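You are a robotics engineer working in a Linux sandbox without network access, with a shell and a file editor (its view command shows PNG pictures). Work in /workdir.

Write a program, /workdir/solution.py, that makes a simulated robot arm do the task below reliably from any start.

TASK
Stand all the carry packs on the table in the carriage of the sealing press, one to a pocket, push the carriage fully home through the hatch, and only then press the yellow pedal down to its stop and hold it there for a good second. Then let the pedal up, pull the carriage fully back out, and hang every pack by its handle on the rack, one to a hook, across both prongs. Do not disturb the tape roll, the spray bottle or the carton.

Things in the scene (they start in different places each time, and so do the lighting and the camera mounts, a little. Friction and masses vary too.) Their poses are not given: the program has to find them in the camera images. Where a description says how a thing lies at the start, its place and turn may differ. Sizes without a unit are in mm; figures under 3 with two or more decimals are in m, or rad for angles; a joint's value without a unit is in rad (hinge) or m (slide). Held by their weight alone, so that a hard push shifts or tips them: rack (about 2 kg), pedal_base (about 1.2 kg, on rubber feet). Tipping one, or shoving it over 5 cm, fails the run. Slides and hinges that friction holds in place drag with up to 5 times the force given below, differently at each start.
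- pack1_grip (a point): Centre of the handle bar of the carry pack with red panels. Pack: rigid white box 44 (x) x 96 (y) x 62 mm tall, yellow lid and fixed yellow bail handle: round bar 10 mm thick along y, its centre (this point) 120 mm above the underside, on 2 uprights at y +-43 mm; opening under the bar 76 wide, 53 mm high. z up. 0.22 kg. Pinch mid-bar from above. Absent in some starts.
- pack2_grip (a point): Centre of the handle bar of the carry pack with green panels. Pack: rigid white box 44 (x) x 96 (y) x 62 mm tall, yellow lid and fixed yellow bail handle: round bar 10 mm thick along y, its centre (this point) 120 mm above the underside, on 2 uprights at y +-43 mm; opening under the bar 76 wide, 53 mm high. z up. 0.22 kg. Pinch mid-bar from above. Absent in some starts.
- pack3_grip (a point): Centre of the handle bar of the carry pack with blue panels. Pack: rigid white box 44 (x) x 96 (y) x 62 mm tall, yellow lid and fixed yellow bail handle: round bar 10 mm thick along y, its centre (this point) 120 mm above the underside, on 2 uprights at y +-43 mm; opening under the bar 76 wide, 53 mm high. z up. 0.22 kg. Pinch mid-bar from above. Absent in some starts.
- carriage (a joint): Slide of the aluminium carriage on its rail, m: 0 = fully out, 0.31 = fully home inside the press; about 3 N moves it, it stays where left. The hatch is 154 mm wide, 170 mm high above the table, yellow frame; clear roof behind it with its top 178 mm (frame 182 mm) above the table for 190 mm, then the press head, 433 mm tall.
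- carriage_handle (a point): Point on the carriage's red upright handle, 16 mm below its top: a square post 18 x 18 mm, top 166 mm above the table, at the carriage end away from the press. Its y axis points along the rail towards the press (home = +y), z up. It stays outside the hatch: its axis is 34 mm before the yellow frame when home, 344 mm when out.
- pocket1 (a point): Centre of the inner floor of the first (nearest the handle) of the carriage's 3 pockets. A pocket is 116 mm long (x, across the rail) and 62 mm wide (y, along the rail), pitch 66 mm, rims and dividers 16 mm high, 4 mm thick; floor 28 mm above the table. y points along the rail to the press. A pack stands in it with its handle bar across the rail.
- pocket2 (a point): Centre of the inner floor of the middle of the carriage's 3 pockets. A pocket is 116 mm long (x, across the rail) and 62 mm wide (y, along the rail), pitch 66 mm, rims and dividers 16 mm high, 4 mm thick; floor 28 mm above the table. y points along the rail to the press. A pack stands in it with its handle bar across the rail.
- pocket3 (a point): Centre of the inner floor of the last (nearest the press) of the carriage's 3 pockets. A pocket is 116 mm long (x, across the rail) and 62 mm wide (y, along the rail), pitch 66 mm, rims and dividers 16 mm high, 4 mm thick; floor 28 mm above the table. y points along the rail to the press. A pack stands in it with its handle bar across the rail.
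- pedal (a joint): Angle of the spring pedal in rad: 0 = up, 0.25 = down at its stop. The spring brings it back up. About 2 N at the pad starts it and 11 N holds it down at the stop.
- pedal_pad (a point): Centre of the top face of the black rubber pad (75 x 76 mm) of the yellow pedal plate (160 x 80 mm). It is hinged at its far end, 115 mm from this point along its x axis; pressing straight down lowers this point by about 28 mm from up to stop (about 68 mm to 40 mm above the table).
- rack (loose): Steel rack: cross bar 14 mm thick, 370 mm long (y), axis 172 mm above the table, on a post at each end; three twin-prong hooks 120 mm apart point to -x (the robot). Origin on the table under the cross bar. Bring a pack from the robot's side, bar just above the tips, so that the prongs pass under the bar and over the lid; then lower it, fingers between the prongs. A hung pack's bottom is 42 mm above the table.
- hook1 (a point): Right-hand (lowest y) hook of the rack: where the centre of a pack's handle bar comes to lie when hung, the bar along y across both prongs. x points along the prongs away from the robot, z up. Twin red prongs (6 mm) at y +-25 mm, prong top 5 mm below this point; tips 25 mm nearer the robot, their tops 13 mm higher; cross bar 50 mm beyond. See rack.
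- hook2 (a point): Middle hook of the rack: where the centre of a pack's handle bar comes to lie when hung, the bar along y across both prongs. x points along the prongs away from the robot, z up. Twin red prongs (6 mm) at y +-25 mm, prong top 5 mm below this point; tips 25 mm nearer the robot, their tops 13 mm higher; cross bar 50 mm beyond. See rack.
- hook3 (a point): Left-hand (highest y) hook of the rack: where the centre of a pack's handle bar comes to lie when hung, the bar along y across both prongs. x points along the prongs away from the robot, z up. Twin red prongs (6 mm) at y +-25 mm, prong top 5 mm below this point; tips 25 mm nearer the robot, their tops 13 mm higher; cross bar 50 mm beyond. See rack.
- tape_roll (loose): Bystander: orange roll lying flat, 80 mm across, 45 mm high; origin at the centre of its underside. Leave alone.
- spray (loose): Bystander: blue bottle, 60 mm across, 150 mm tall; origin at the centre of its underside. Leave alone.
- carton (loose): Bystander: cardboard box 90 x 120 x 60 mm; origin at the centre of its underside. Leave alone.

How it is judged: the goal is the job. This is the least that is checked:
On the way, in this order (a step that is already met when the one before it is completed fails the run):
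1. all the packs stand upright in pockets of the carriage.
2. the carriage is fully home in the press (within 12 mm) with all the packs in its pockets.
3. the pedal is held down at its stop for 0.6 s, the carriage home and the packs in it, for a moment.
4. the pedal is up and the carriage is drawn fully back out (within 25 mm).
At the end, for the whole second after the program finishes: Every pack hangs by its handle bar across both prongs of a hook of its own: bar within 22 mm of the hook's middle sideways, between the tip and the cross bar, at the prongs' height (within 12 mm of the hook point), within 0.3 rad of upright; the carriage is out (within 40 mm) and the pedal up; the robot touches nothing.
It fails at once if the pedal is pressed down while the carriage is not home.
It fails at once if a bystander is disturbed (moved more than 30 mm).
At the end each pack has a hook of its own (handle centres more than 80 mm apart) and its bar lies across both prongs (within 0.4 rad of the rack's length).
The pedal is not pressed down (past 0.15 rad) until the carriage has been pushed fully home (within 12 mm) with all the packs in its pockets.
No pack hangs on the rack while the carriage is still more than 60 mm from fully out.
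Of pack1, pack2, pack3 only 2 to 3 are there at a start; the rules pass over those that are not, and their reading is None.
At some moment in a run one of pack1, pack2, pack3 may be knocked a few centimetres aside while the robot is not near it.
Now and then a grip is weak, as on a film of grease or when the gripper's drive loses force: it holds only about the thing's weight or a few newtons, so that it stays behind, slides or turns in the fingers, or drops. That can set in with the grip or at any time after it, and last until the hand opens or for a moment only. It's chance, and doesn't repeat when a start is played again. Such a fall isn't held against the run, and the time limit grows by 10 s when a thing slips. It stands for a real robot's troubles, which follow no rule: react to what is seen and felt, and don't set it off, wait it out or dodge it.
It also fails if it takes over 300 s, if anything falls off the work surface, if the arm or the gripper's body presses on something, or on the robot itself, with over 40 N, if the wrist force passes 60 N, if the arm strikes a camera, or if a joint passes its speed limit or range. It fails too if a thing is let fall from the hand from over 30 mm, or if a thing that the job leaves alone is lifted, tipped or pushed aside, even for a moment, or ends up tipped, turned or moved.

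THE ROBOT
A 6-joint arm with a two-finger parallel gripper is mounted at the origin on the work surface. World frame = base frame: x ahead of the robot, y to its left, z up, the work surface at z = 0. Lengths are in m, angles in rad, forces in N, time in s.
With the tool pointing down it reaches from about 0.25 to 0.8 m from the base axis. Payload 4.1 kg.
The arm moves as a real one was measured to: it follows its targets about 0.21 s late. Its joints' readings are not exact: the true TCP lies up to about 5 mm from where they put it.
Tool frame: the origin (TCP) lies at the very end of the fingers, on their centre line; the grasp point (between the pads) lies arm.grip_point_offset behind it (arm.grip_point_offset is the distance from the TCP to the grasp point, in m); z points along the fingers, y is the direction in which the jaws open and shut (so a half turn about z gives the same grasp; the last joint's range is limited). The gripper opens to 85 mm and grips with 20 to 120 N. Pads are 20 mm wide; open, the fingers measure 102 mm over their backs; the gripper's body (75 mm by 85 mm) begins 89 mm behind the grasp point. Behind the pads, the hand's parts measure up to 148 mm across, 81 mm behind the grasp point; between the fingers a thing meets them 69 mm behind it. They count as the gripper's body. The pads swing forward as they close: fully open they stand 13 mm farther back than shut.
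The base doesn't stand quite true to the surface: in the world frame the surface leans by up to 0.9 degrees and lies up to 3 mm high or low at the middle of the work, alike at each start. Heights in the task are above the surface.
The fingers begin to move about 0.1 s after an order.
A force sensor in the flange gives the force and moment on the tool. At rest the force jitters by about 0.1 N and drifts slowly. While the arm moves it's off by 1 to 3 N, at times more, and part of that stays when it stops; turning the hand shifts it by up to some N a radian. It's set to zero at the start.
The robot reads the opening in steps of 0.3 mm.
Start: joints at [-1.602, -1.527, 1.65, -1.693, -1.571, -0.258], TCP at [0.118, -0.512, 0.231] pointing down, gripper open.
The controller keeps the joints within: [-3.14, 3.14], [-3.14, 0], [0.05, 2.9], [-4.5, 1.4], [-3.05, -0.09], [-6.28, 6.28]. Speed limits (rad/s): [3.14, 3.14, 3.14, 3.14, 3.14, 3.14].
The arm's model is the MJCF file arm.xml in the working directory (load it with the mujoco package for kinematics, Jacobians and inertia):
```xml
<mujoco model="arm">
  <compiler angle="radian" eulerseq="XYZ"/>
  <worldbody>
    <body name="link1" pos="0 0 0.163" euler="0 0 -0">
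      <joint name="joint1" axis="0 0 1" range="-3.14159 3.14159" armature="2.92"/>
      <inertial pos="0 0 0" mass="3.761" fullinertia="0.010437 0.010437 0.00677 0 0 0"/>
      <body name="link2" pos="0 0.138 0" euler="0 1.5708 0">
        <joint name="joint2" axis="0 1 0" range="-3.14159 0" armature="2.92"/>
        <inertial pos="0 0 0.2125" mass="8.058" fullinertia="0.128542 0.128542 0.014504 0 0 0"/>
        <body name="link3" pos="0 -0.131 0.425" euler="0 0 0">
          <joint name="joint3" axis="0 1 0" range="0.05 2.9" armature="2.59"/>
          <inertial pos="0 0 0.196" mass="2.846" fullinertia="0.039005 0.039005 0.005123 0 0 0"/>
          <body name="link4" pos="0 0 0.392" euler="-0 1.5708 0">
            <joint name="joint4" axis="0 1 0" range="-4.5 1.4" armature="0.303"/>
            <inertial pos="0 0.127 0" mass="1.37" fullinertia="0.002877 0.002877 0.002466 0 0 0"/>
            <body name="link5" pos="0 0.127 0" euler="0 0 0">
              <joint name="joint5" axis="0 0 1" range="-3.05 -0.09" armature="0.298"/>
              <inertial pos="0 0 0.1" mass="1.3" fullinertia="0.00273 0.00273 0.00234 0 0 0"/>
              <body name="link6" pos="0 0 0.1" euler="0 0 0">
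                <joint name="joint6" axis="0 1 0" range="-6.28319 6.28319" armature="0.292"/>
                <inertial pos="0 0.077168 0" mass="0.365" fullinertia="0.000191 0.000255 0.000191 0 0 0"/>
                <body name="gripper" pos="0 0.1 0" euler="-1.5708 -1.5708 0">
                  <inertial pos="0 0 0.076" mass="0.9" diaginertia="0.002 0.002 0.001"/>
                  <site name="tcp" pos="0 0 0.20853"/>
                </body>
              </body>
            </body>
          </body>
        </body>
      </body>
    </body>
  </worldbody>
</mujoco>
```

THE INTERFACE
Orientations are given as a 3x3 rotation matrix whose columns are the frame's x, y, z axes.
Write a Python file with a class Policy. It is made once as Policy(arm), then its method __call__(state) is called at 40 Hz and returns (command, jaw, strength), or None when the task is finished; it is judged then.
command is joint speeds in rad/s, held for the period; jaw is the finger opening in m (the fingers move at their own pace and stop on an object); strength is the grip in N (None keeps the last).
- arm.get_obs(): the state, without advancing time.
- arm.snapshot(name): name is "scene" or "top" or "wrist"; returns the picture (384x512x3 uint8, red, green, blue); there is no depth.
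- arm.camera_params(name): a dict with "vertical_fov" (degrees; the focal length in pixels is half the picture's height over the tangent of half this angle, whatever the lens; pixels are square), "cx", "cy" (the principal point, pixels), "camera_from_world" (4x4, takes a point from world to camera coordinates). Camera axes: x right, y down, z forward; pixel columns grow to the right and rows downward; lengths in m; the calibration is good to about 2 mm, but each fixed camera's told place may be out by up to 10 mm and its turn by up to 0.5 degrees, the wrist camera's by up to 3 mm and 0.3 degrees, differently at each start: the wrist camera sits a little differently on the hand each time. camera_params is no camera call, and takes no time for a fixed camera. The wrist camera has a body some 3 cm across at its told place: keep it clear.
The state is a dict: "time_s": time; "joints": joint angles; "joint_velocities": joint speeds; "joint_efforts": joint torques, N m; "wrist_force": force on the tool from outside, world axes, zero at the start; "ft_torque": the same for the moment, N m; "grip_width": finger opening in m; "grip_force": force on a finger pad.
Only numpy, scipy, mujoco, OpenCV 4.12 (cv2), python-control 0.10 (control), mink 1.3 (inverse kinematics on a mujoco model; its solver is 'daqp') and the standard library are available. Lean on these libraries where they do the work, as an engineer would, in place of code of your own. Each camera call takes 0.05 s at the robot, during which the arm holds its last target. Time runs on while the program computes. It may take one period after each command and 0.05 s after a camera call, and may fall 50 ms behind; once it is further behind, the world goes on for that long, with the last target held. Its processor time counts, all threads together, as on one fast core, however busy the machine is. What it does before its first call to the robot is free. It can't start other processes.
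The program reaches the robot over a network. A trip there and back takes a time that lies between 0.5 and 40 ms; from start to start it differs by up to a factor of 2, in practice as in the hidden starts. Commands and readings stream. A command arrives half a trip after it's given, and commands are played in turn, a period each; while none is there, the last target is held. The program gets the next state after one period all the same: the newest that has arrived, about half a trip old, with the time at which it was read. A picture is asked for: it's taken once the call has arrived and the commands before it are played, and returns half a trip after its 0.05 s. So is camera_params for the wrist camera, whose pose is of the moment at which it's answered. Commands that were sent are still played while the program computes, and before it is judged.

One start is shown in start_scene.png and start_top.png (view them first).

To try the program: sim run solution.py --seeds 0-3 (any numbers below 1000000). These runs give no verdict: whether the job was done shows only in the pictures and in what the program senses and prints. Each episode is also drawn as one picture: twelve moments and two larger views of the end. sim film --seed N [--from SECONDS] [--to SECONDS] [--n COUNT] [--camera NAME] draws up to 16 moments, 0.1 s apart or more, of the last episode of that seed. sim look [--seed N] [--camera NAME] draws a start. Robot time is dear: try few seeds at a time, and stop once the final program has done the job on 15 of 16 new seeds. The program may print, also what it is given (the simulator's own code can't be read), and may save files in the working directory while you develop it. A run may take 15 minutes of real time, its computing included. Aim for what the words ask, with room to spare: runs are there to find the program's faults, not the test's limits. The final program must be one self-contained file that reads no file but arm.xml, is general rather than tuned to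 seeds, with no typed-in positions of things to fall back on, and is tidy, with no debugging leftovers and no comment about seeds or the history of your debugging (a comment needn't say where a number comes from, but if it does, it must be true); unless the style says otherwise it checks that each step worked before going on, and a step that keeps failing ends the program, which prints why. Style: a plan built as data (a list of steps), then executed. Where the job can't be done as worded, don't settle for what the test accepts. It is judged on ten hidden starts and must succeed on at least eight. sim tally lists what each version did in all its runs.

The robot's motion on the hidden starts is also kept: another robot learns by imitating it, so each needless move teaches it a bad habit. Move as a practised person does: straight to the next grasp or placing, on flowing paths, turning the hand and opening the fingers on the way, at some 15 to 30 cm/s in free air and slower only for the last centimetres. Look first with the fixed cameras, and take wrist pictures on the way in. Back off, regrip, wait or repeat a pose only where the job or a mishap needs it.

```bash
cd /workdir; ls -la; cat arm.xml | head -5; sim --help; nproc; python -V
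```

View /workdir/start_scene.png

View /workdir/start_top.png

```text
total 540
drwxr-xr-x  3 agent agent   4096 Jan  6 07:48 .
drwxr-xr-x 23 root  root    4096 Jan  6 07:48 ..
-rw-r--r--  1 agent agent   1909 Jan  1  1970 arm.xml
drwxr-xr-x  2 agent agent   4096 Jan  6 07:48 pics
-rw-r--r--  1 agent agent 296761 Jan  1  1970 start_scene.png
-rw-r--r--  1 agent agent 237251 Jan  1  1970 start_top.png
<mujoco model="arm">
  <compiler angle="radian" eulerseq="XYZ"/>
  <worldbody>
    <body name="link1" pos="0 0 0.163" euler="0 0 -0">
      <joint name="joint1" axis="0 0 1" range="-3.14159 3.14159" armature="2.92"/>
usage: sim [-h] {run,look,film,tally} ...

positional arguments:
  {run,look,film,tally}

options:
  -h, --help            show this help message and exit
4
Python 3.13.15
```

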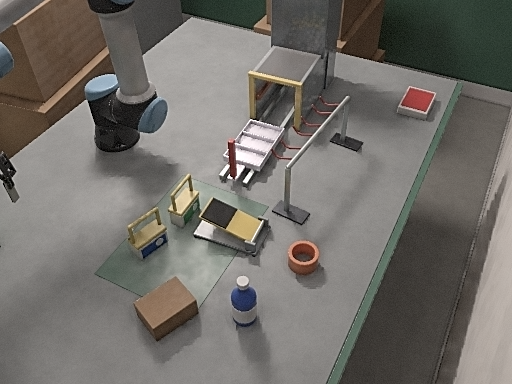

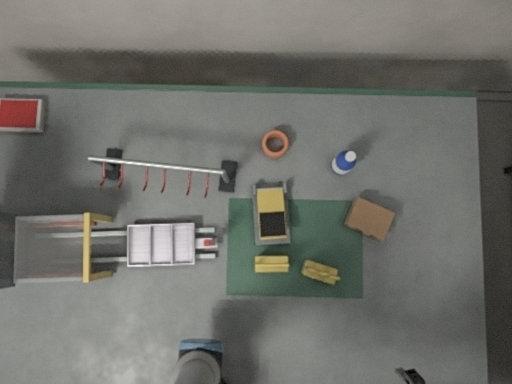

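```bash
cd /workdir; sim run --help; sim look --help; sim film --help; sim tally; ls pics; for s in 0 1 2 3 4 5; do sim look --seed $s; done; ls pics
```

```text
usage: sim run [-h] [--seeds SEEDS] [--film] program

positional arguments:
  program

options:
  -h, --help     show this help message and exit
  --seeds SEEDS
  --film
usage: sim look [-h] [--seed SEED] [--camera CAMERA]

options:
  -h, --help       show this help message and exit
  --seed SEED
  --camera CAMERA
usage: sim film [-h] [--seed SEED] [--from START] [--to STOP] [--n N]
                [--camera CAMERA]

options:
  -h, --help       show this help message and exit
  --seed SEED
  --from START
  --to STOP
  --n N
  --camera CAMERA
no runs yet
picture: /workdir/pics/look_1.png
picture: /workdir/pics/look_2.png
picture: /workdir/pics/look_3.png
picture: /workdir/pics/look_4.png
picture: /workdir/pics/look_5.png
picture: /workdir/pics/look_6.png
look_1.png
look_2.png
look_3.png
look_4.png
look_5.png
look_6.png
```

```bash
cd /workdir; python -c "
import cv2,numpy as np
ims=[cv2.imread(f'pics/look_{i}.png') for i in range(1,7)]
print(ims[0].shape)
cv2.imwrite('m.png',np.vstack([np.hstack(ims[i:i+2]) for i in (0,2,4)]))"
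```

View /workdir/m.png

```text
(384, 512, 3)
```

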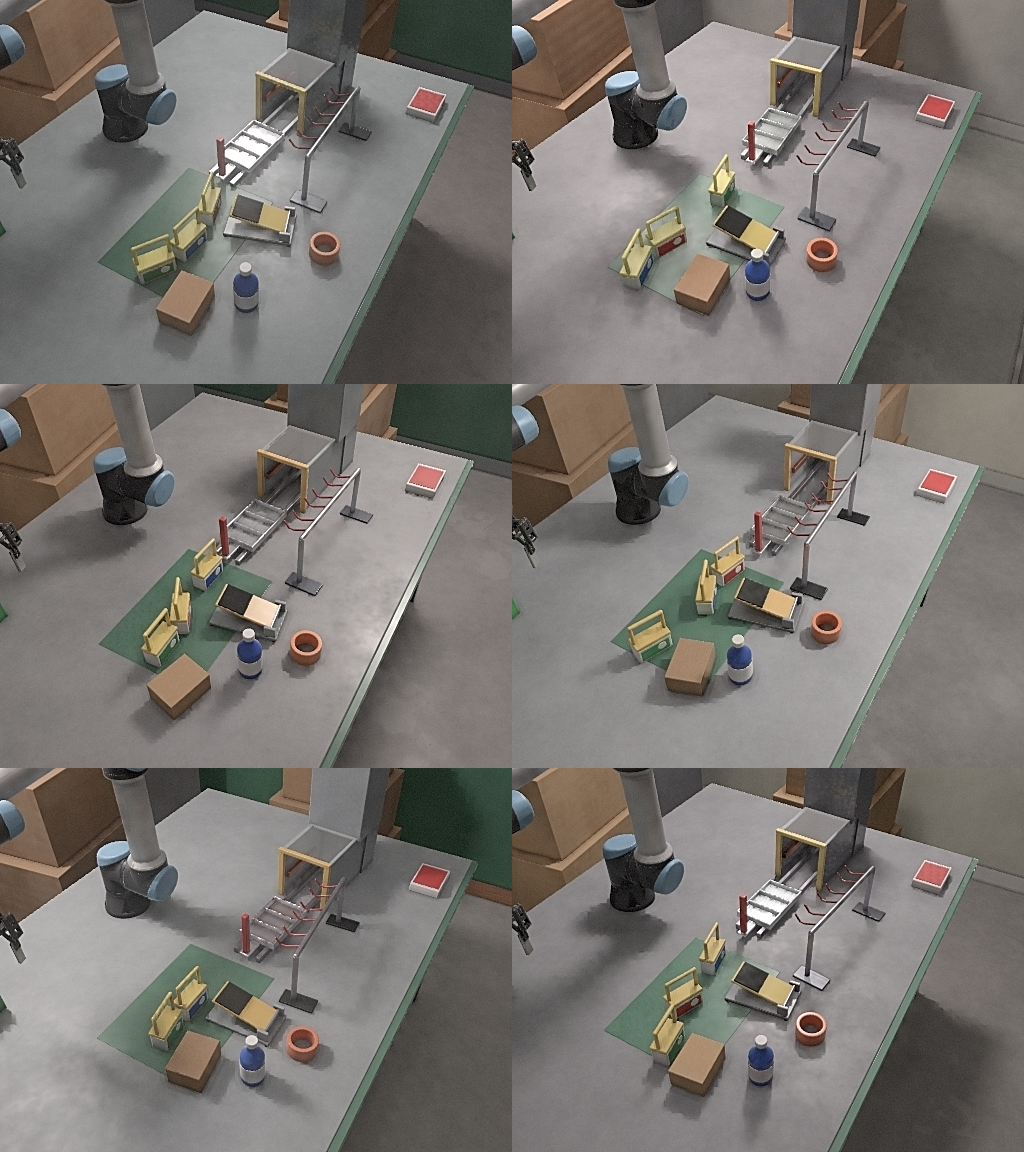

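```bash
cd /workdir; mkdir -p data; cat > cap.py <<'E'
import numpy as np, pickle, os, glob, time
class Policy:
    def __init__(s, arm):
        s.arm=arm
    def __call__(s, st):
        a=s.arm
        d={'st':st}
        for n in ('scene','top','wrist'):
            d[n]=a.snapshot(n); d[n+'_p']=a.camera_params(n)
        d['top2']=a.snapshot('top'); d['scene2']=a.snapshot('scene')
        k=len(glob.glob('/workdir/data/s*.pkl'))
        pickle.dump(d,open(f'/workdir/data/s{k}_{os.getpid()}.pkl','wb'))
        np.set_printoptions(precision=4,suppress=True)
        print(k,st,a.grip_point_offset,[x for x in dir(a) if x[0]!='_'])
        for n in ('scene','top','wrist'): print(n,d[n+'_p'], np.linalg.inv(d[n+'_p']['camera_from_world']))
        return None
E
time sim run cap.py --seeds 0-1; ls data pics
```

```text
seed 0: ran (1.57 s)
  peaks (forces smoothed over 0.04 s; joint_speed as a share of its limit): {'wrist_N': 0.03, 'joint_speed': 0.0}
  printed:
    1 {'time_s': 0.0, 'joints': array([-1.6021, -1.5271,  1.6496, -1.6932, -1.5708, -0.2581]), 'joint_velocities': array([ 0.0002, -0.0008, -0.0017, -0.0004, -0.0019,  0.0004]), 'joint_efforts': array([  0.3273, -24.9169, -22.9589,  -2.5246,   0.016 ,   0.0053]), 'wrist_force': array([0., 0., 0.]), 'ft_torque': array([-0.    , -0.0006,  0.0003]), 'grip_force': 0.0, 'grip_width': 0.085428} 0.0188 ['IKError', 'camera_params', 'get_obs', 'grip_point_offset', 'snapshot']
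    scene {'vertical_fov': 41.41167094330287, 'cx': 256.4111624370032, 'cy': 192.65972326088195, 'camera_from_world': array([[ 0.8714,  0.4904, -0.0106, -0.4452],
           [ 0.3422, -0.6232, -0.7033, -0.1987],
           [-0.3515,  0.6092, -0.7108,  1.7411],
           [ 0.    ,  0.    ,  0.    ,  1.    ]])} [[ 0.8714  0.3422 -0.3515  1.068 ]
     [ 0.4904 -0.6232  0.6092 -0.9662]
     [-0.0106 -0.7033 -0.7108  1.0932]
     [ 0.      0.      0.      1.    ]]
    top {'vertical_fov': 51.23937065545128, 'cx': 256.8811383049735, 'cy': 194.83456535300888, 'camera_from_world': array([[-0.0101, -0.9999,  0.0055, -0.1424],
           [-0.992 ,  0.0094, -0.1261,  0.6137],
           [ 0.126 , -0.0067, -0.992 ,  1.1837],
           [ 0.    ,  0.    ,  0.    ,  1.    ]])} [[-0.0101 -0.992   0.126   0.4581]
     [-0.9999  0.0094 -0.0067 -0.1402]
     [ 0.0055 -0.1261 -0.992   1.2524]
     [ 0.      0.      0.      1.    ]]
    wrist {'vertical_fov': 52.29007175046217, 'cx': 255.53733381486748, 'cy': 187.46759356921908, 'camera_from_world': array([[-0.9744, -0.225 , -0.0001,  0.0222],
           [-0.2195,  0.9504,  0.2205,  0.484 ],
           [-0.0495,  0.2148, -0.9754,  0.5404],
           [ 0.    ,  0.    ,  0.    ,  1.    ]])} [[-0.9744 -0.2195 -0.0495  0.1546]
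     [-0.225   0.9504  0.2148 -0.5711]
     [-0.0001  0.2205 -0.9754  0.4204]
     [ 0.      0.      0.      1.    ]]
seed 1: ran (1.58 s)
  peaks (forces smoothed over 0.04 s; joint_speed as a share of its limit): {'wrist_N': 0.03, 'joint_speed': 0.0}
  printed:
    0 {'time_s': 0.0, 'joints': array([-1.6021, -1.5271,  1.6496, -1.6932, -1.5708, -0.2581]), 'joint_velocities': array([-0.0009,  0.    , -0.0015,  0.0002,  0.0012,  0.0018]), 'joint_efforts': array([  0.3302, -24.9344, -22.9523,  -2.5226,   0.0307,   0.0124]), 'wrist_force': array([0., 0., 0.]), 'ft_torque': array([0.0066, 0.0044, 0.0025]), 'grip_force': 0.0, 'grip_width': 0.085428} 0.0188 ['IKError', 'camera_params', 'get_obs', 'grip_point_offset', 'snapshot']
    scene {'vertical_fov': 41.41167094330287, 'cx': 256.4111624370032, 'cy': 192.65972326088195, 'camera_from_world': array([[ 0.8737,  0.4865, -0.0024, -0.4542],
           [ 0.3341, -0.6036, -0.724 , -0.1927],
           [-0.3536,  0.6317, -0.6898,  1.7274],
           [ 0.    ,  0.    ,  0.    ,  1.    ]])} [[ 0.8737  0.3341 -0.3536  1.0721]
     [ 0.4865 -0.6036  0.6317 -0.9866]
     [-0.0024 -0.724  -0.6898  1.0511]
     [ 0.      0.      0.      1.    ]]
    top {'vertical_fov': 51.23937065545128, 'cx': 256.8811383049735, 'cy': 194.83456535300888, 'camera_from_world': array([[-0.0199, -0.9998, -0.0023, -0.1164],
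           [-0.9906,  0.02  , -0.1353,  0.6062],
           [ 0.1353, -0.0004, -0.9908,  1.1997],
           [ 0.    ,  0.    ,  0.    ,  1.    ]])} [[-0.0199 -0.9906  0.1353  0.4358]
     [-0.9998  0.02   -0.0004 -0.128 ]
     [-0.0023 -0.1353 -0.9908  1.2704]
     [ 0.      0.      0.      1.    ]]
    wrist {'vertical_fov': 52.29007175046217, 'cx': 255.53733381486748, 'cy': 187.46759356921908, 'camera_from_world': array([[-0.9744, -0.225 , -0.0001,  0.0222],
           [-0.2195,  0.9504,  0.2205,  0.484 ],
           [-0.0495,  0.2148, -0.9754,  0.5404],
           [ 0.    ,  0.    ,  0.    ,  1.    ]])} [[-0.9744 -0.2195 -0.0495  0.1546]
     [-0.225   0.9504  0.2148 -0.5711]
     [-0.0001  0.2205 -0.9754  0.4204]
     [ 0.      0.      0.      1.    ]]
2 run
data:
s0_1222.pkl
s1_1221.pkl

pics:
look_1.png
look_2.png
look_3.png
look_4.png
look_5.png
look_6.png

real	0m2.139s
user	0m0.023s
sys	0m0.004s
```

```bash
cd /workdir; sim run cap.py --seeds 2-13 | grep -E "^seed|time_s" | cut -c1-30; ls data; cat > t.py <<'E'
import pickle,glob,cv2,numpy as np,mujoco
np.set_printoptions(precision=4,suppress=True)
fs=sorted(glob.glob('data/s*.pkl'))
d=pickle.load(open(fs[0],'rb'))
m=mujoco.MjModel.from_xml_path('arm.xml');D=mujoco.MjData(m);D.qpos[:]=d['st']['joints'];mujoco.mj_forward(m,D)
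T=np.eye(4);T[:3,:3]=D.site_xmat[0].reshape(3,3);T[:3,3]=D.site_xpos[0];print(T)
print(np.linalg.inv(T)@np.linalg.inv(d['wrist_p']['camera_from_world']))
ims=[pickle.load(open(f,'rb'))['top'][:,:,::-1] for f in fs]
cv2.imwrite('m.png',np.vstack([np.hstack(ims[i:i+3]) for i in (0,3,6,9)]))
cv2.imwrite('m2.png',cv2.resize(d['wrist'][:,:,::-1],None,fx=2,fy=2))
cv2.imwrite('m3.png',cv2.resize(d['top'][:,:,::-1],None,fx=3,fy=3,interpolation=cv2.INTER_CUBIC))
cv2.imwrite('m4.png',cv2.resize(d['scene'][:,:,::-1],None,fx=3,fy=3,interpolation=cv2.INTER_CUBIC))
E
python t.py
```

View /workdir/m.png

View /workdir/m2.png

View /workdir/m3.png

View /workdir/m4.png

```text
seed 2: ran (1.58 s)
    4 {'time_s': 0.0, 'joints'
seed 3: ran (1.58 s)
    3 {'time_s': 0.0, 'joints'
seed 4: ran (1.59 s)
    5 {'time_s': 0.0, 'joints'
seed 5: ran (1.6 s)
    2 {'time_s': 0.0, 'joints'
seed 6: ran (1.59 s)
    6 {'time_s': 0.0, 'joints'
seed 7: ran (1.59 s)
    7 {'time_s': 0.0, 'joints'
seed 8: ran (1.58 s)
    8 {'time_s': 0.0, 'joints'
seed 9: ran (1.57 s)
    9 {'time_s': 0.0, 'joints'
seed 10: ran (1.58 s)
    10 {'time_s': 0.0, 'joints
seed 11: ran (1.57 s)
    12 {'time_s': 0.0, 'joints
seed 12: ran (1.59 s)
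    11 {'time_s': 0.0, 'joints
seed 13: ran (1.58 s)
    13 {'time_s': 0.0, 'joints
s0_1222.pkl
s10_3177.pkl
s11_3183.pkl
s12_3180.pkl
s13_3186.pkl
s1_1221.pkl
s2_1601.pkl
s3_1600.pkl
s4_1597.pkl
s5_1598.pkl
s6_2301.pkl
s7_2304.pkl
s8_2307.pkl
s9_2310.pkl
[[ 0.2249 -0.9744 -0.      0.118 ]
 [-0.9744 -0.2249  0.0001 -0.5115]
 [-0.0001 -0.     -1.      0.2311]
 [ 0.      0.      0.      1.    ]]
[[ 0.0001 -0.9754 -0.2204  0.0662]
 [ 1.      0.0002 -0.0001 -0.0223]
 [ 0.0001 -0.2204  0.9754 -0.1893]
 [ 0.      0.      0.      1.    ]]
```

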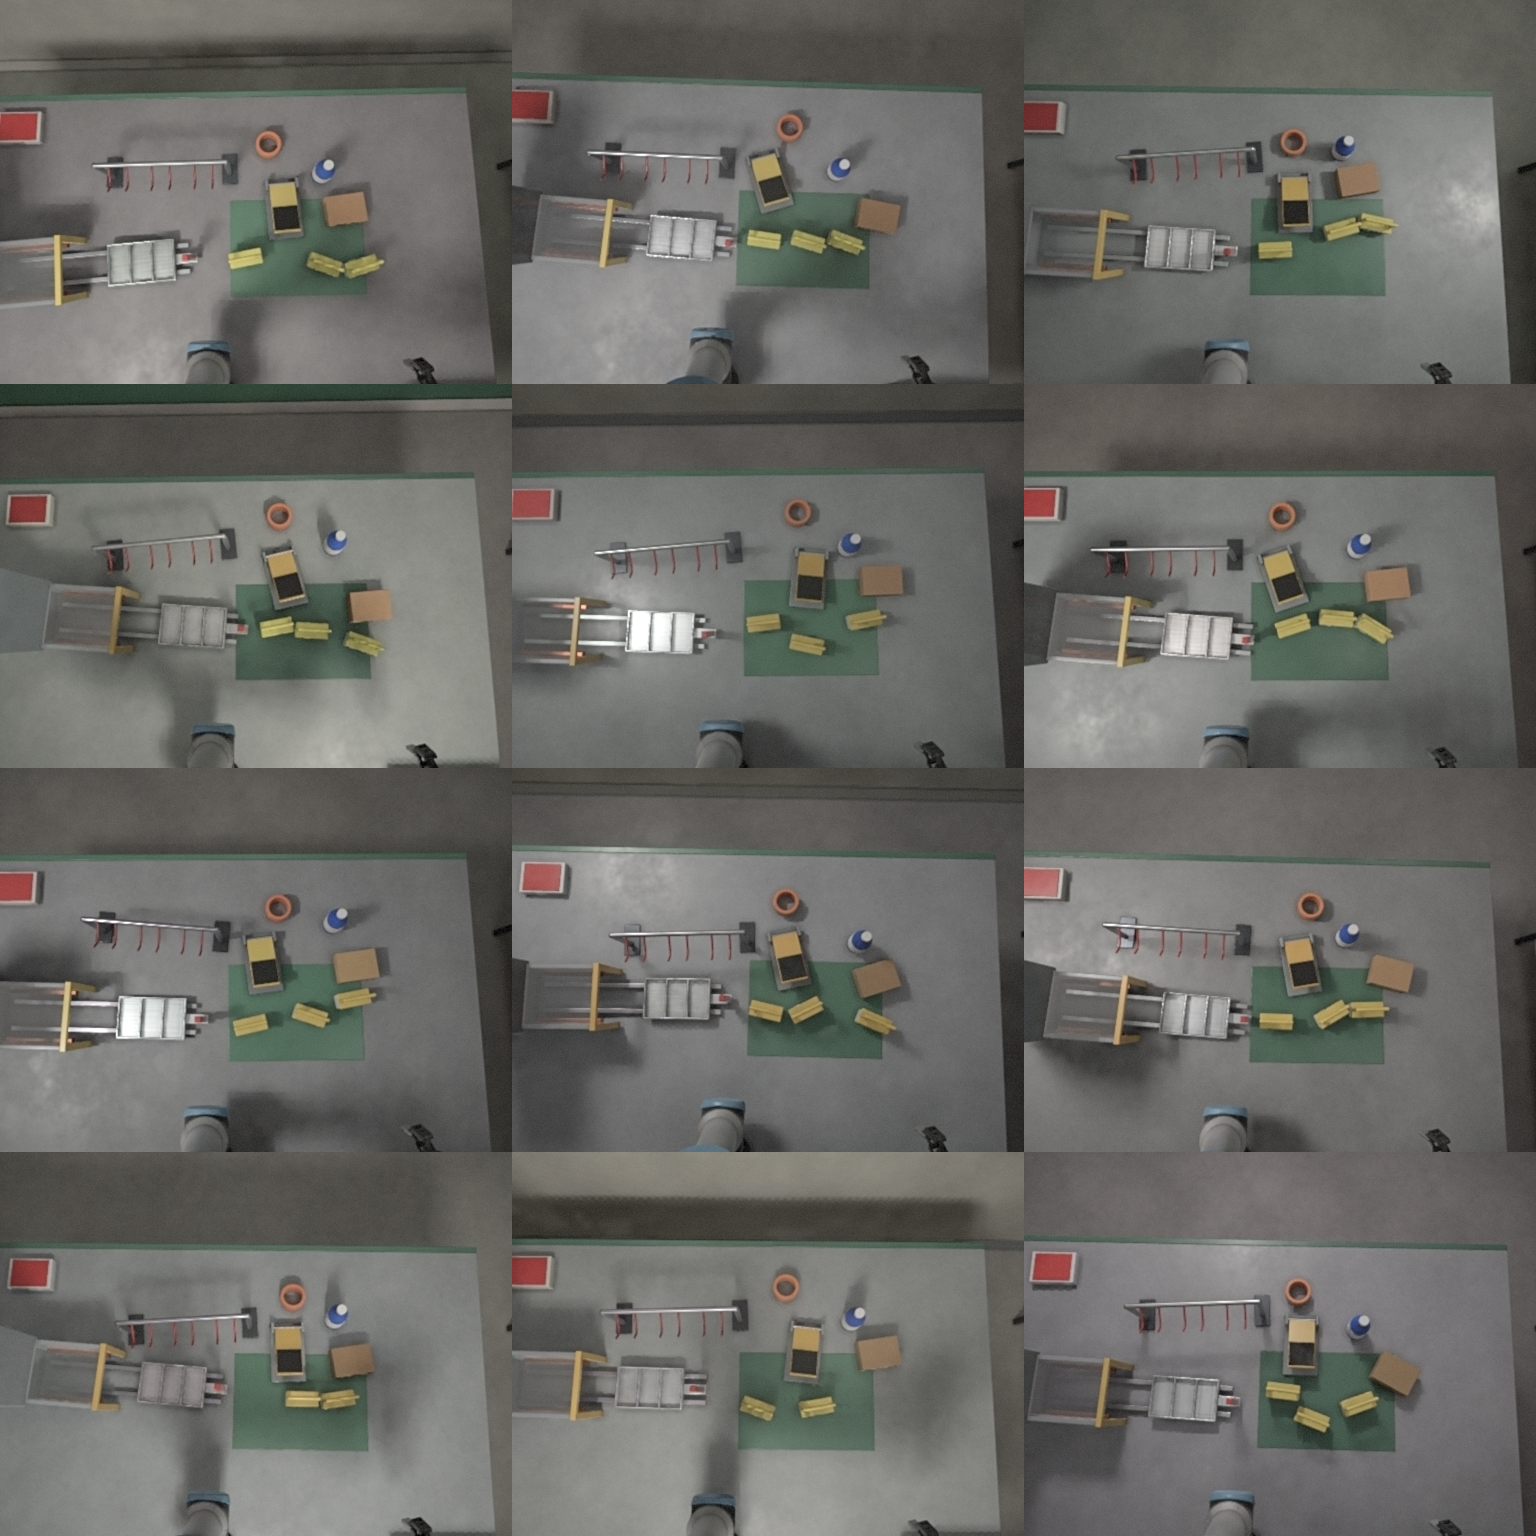

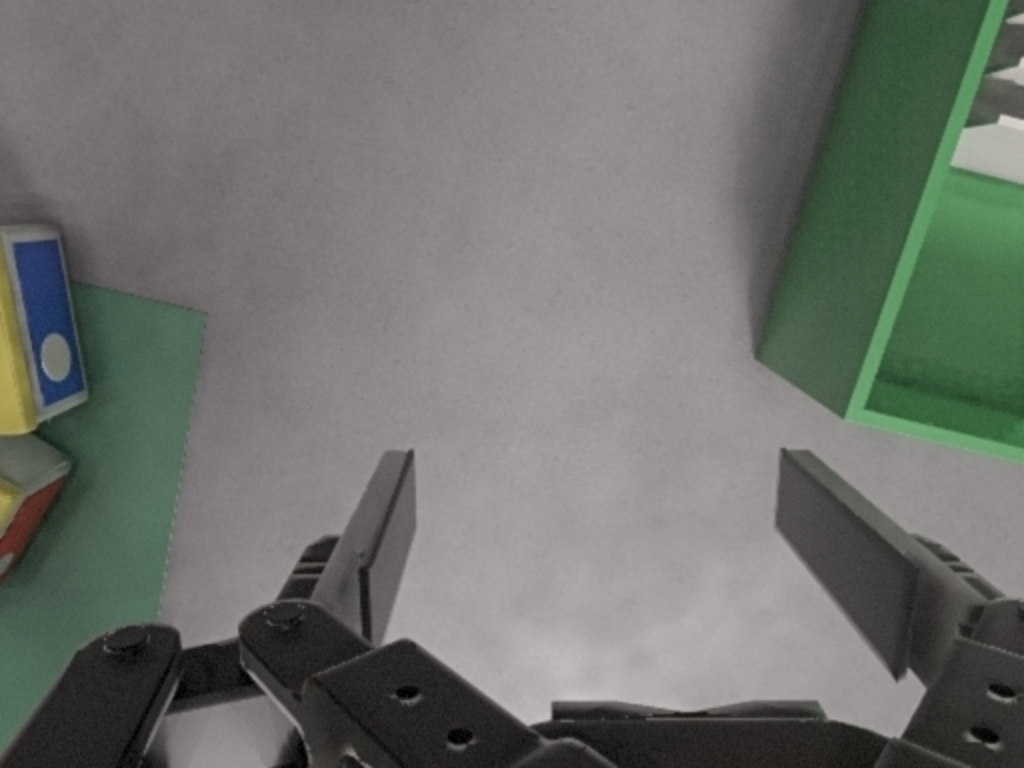

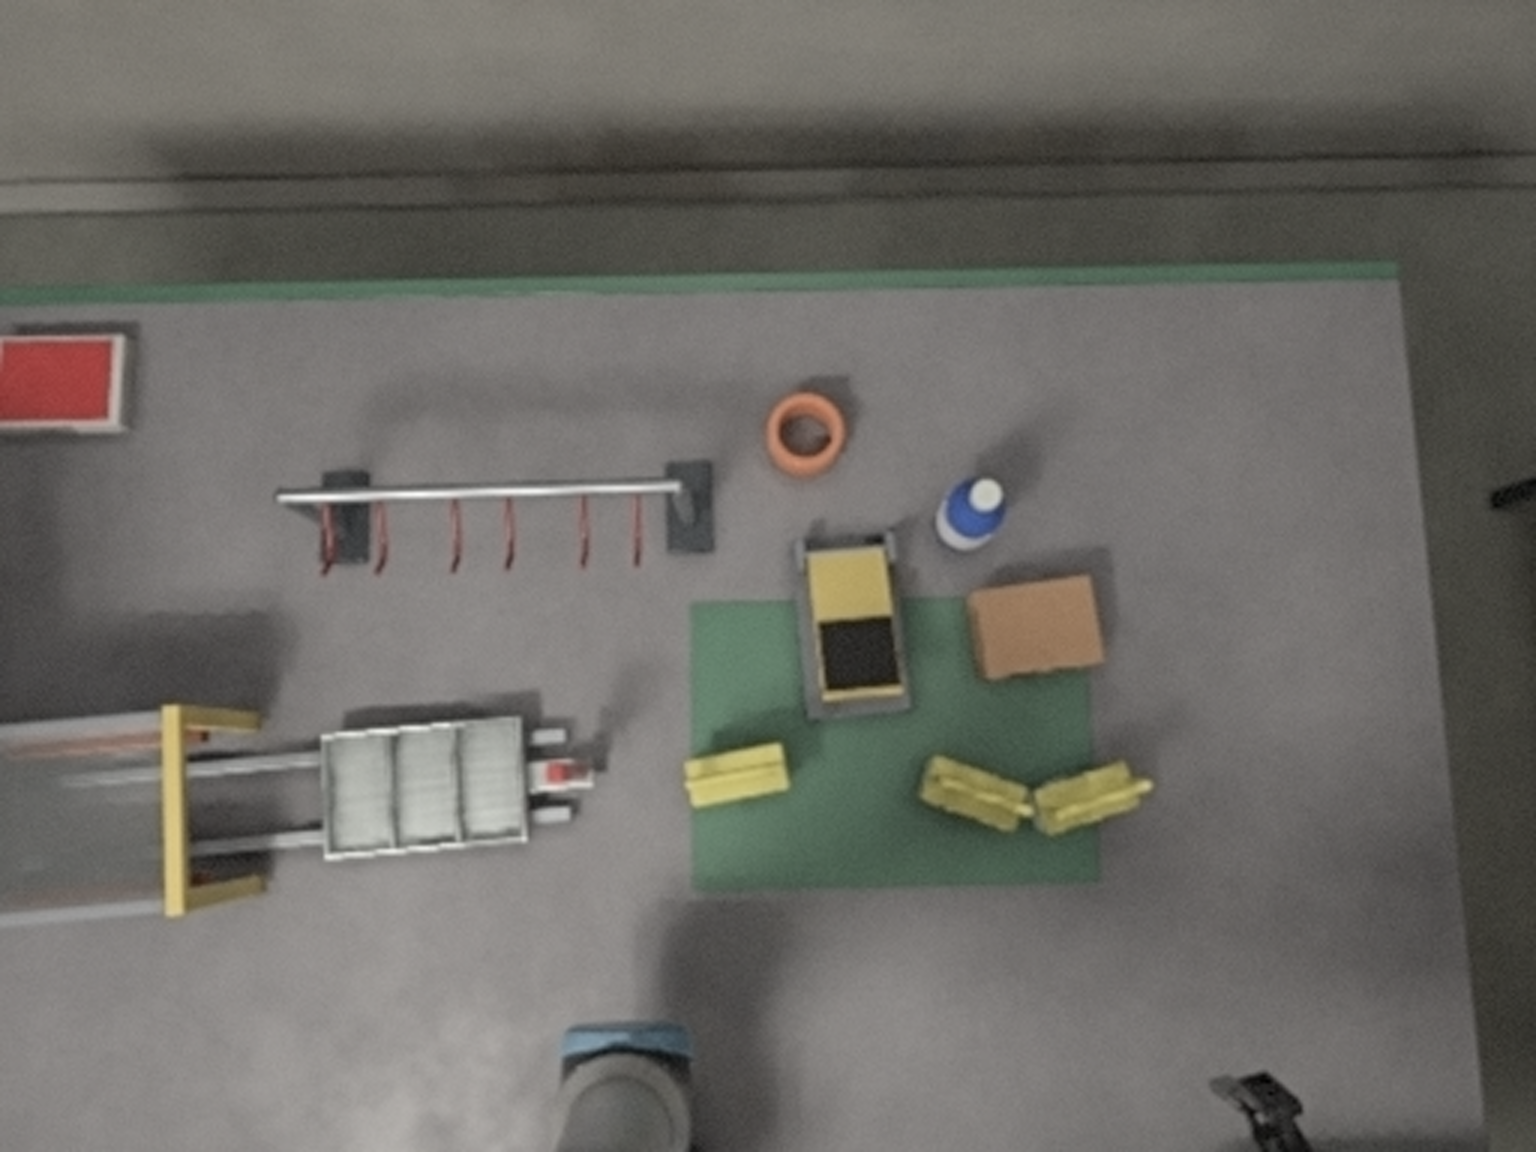

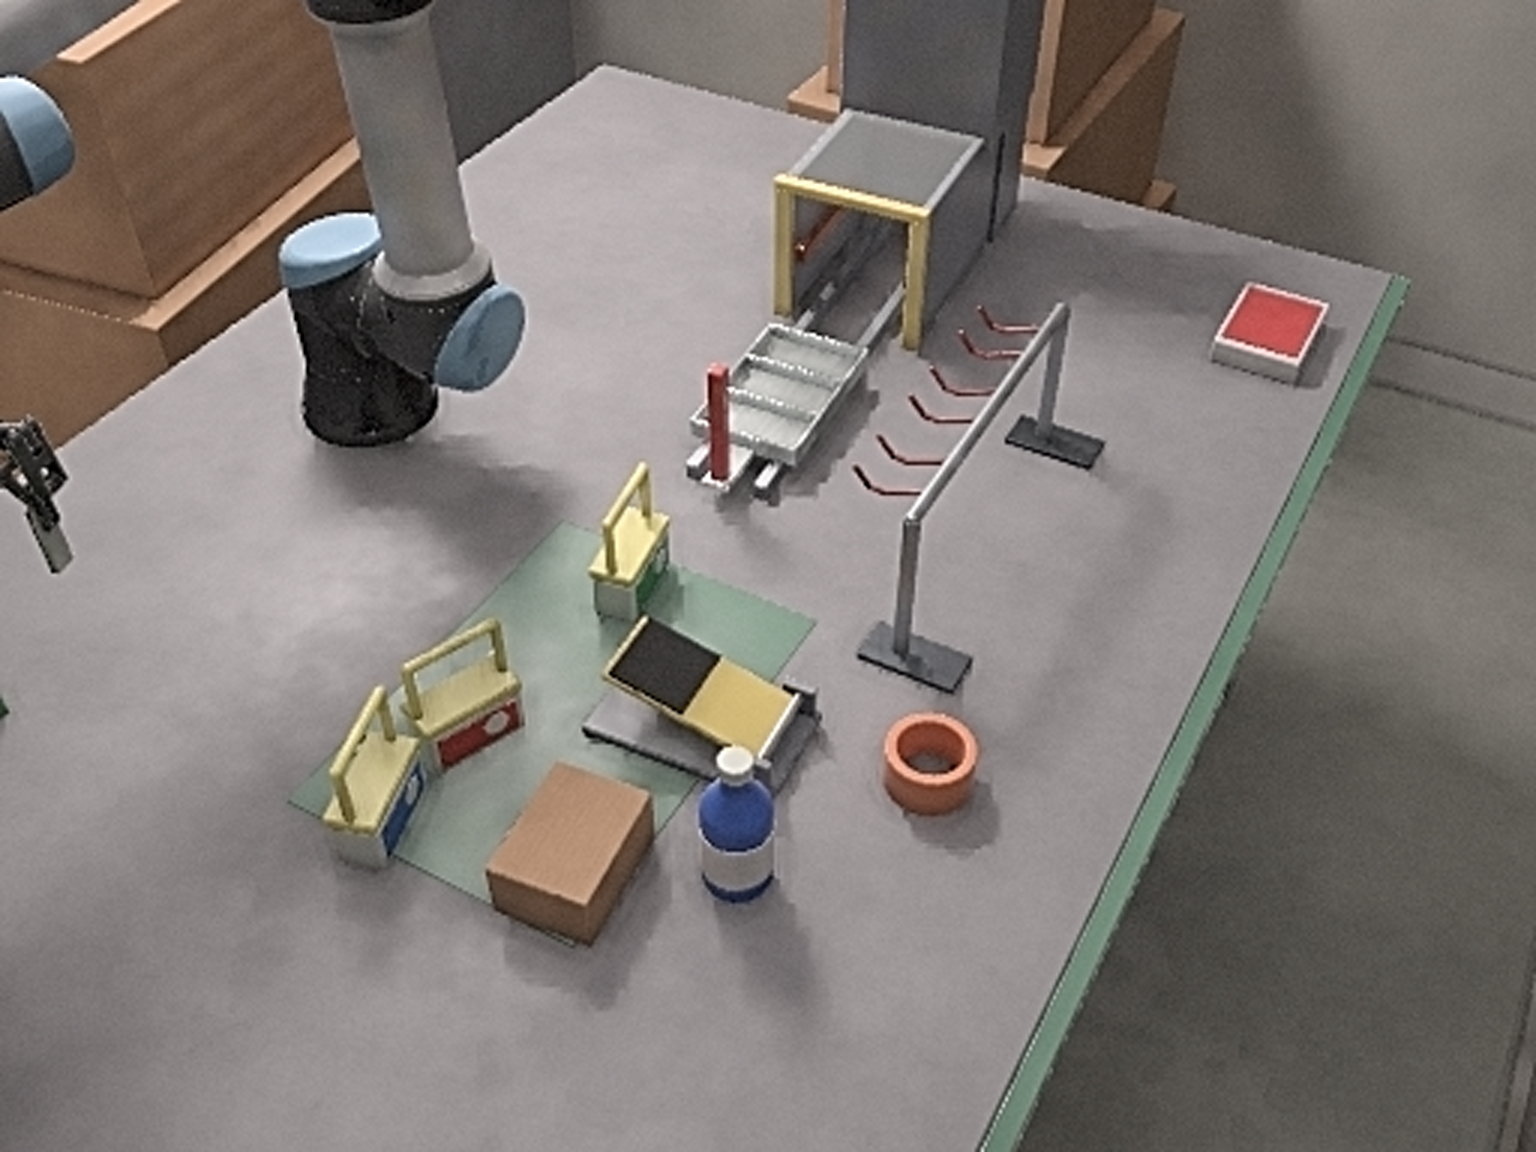

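```bash
cd /workdir; cat > probe1.py <<'E'
import numpy as np, pickle, os, mujoco
from scipy.spatial.transform import Rotation as Ro
m=mujoco.MjModel.from_xml_path('arm.xml');D=mujoco.MjData(m)
def fk(q):
    D.qpos[:]=q;mujoco.mj_kinematics(m,D);mujoco.mj_comPos(m,D);return D.site_xpos[0].copy(),D.site_xmat[0].reshape(3,3).copy()
def Rd(a): return np.array([[np.cos(a),np.sin(a),0],[np.sin(a),-np.cos(a),0],[0,0,-1]])
def ik(q,p,R):
    J=np.zeros((6,6))
    for _ in range(3):
        p0,R0=fk(q);mujoco.mj_jacSite(m,D,J[:3],J[3:],0)
        q=q+np.linalg.solve(J,np.r_[p-p0,Ro.from_matrix(R@R0.T).as_rotvec()])
    return q
class Policy:
    def __init__(s, arm): s.arm=arm;s.g=None;s.log=[];s.pics=[];s.jaw=.085
    def snap(s,n='wrist',tag=''):
        a=s.arm;t0=s.st['time_s'];im=a.snapshot(n);o=a.get_obs();p=a.camera_params(n);o2=a.get_obs()
        s.pics.append(dict(n=n,im=im,p=p,t0=t0,o=o,o2=o2,tag=tag,k=len(s.log)))
    def move(s,x,T,snaps=(),hold=.6):
        x=np.array(x);x0=s.x;N=int(T*40)
        for i in range(1,N+1):
            u=i/N;u=u**3*(10-15*u+6*u*u);s.x=x0+(x-x0)*u
            if i in snaps:s.snap(tag='mov')
            q=ik(s.q,s.x[:3],Rd(s.x[3]));v=(q-s.q)*40;s.q=q;yield v
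        for i in range(int(hold*40)):yield np.zeros(6)
    def run(s):
        s.q=s.st['joints'].copy();p,R=fk(s.q);s.x=np.r_[p,np.arctan2(R[1,0],R[0,0])]
        for n in('top','scene','wrist'):s.snap(n)
        h=np.pi/2
        for x,T,sn in [((.42,-.35,.24,-h),2,()),((.42,-.12,.22,-h),1.5,(25,40,55)),((.55,-.2,.2,-h),1,()),((.36,.06,.23,0),1.8,()),((.36,.2,.23,0),1,()),((.38,.3,.27,-h),1.5,()),((.56,.2,.26,-h),1.2,()),((.56,.05,.26,-h),1.2,(20,35)),((.5,.14,.33,0),1.5,())]:
            yield from s.move(x,T,sn);s.snap(tag='still')
        s.jaw=.03
        for i in range(40):yield np.zeros(6)
        s.snap(tag='still')
        pickle.dump((s.log,s.pics),open(f'/workdir/data/p1_{os.getpid()}.pkl','wb'));print(os.getpid())
    def __call__(s, st):
        s.st=st
        if s.g is None:s.g=s.run()
        v=next(s.g,None)
        if v is None:return None
        s.log.append((st,s.q.copy(),s.jaw))
        return v,s.jaw,40
E
time sim run probe1.py --seeds 1-2; ls data/p1*
```

```text
seed 1: ran (21.57 s)
  peaks (forces smoothed over 0.04 s; joint_speed as a share of its limit): {'wrist_N': 1.16, 'joint_speed': 0.67}
  printed:
    4094
seed 2: ran (21.56 s)
  peaks (forces smoothed over 0.04 s; joint_speed as a share of its limit): {'wrist_N': 1.15, 'joint_speed': 0.67}
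  printed:
    4096
seed 1 drawn, picture: /workdir/pics/film_16_1.png
seed 2 drawn, picture: /workdir/pics/film_16_2.png
2 run
data/p1_4094.pkl
data/p1_4096.pkl

real	0m16.649s
user	0m0.023s
sys	0m0.007s
```

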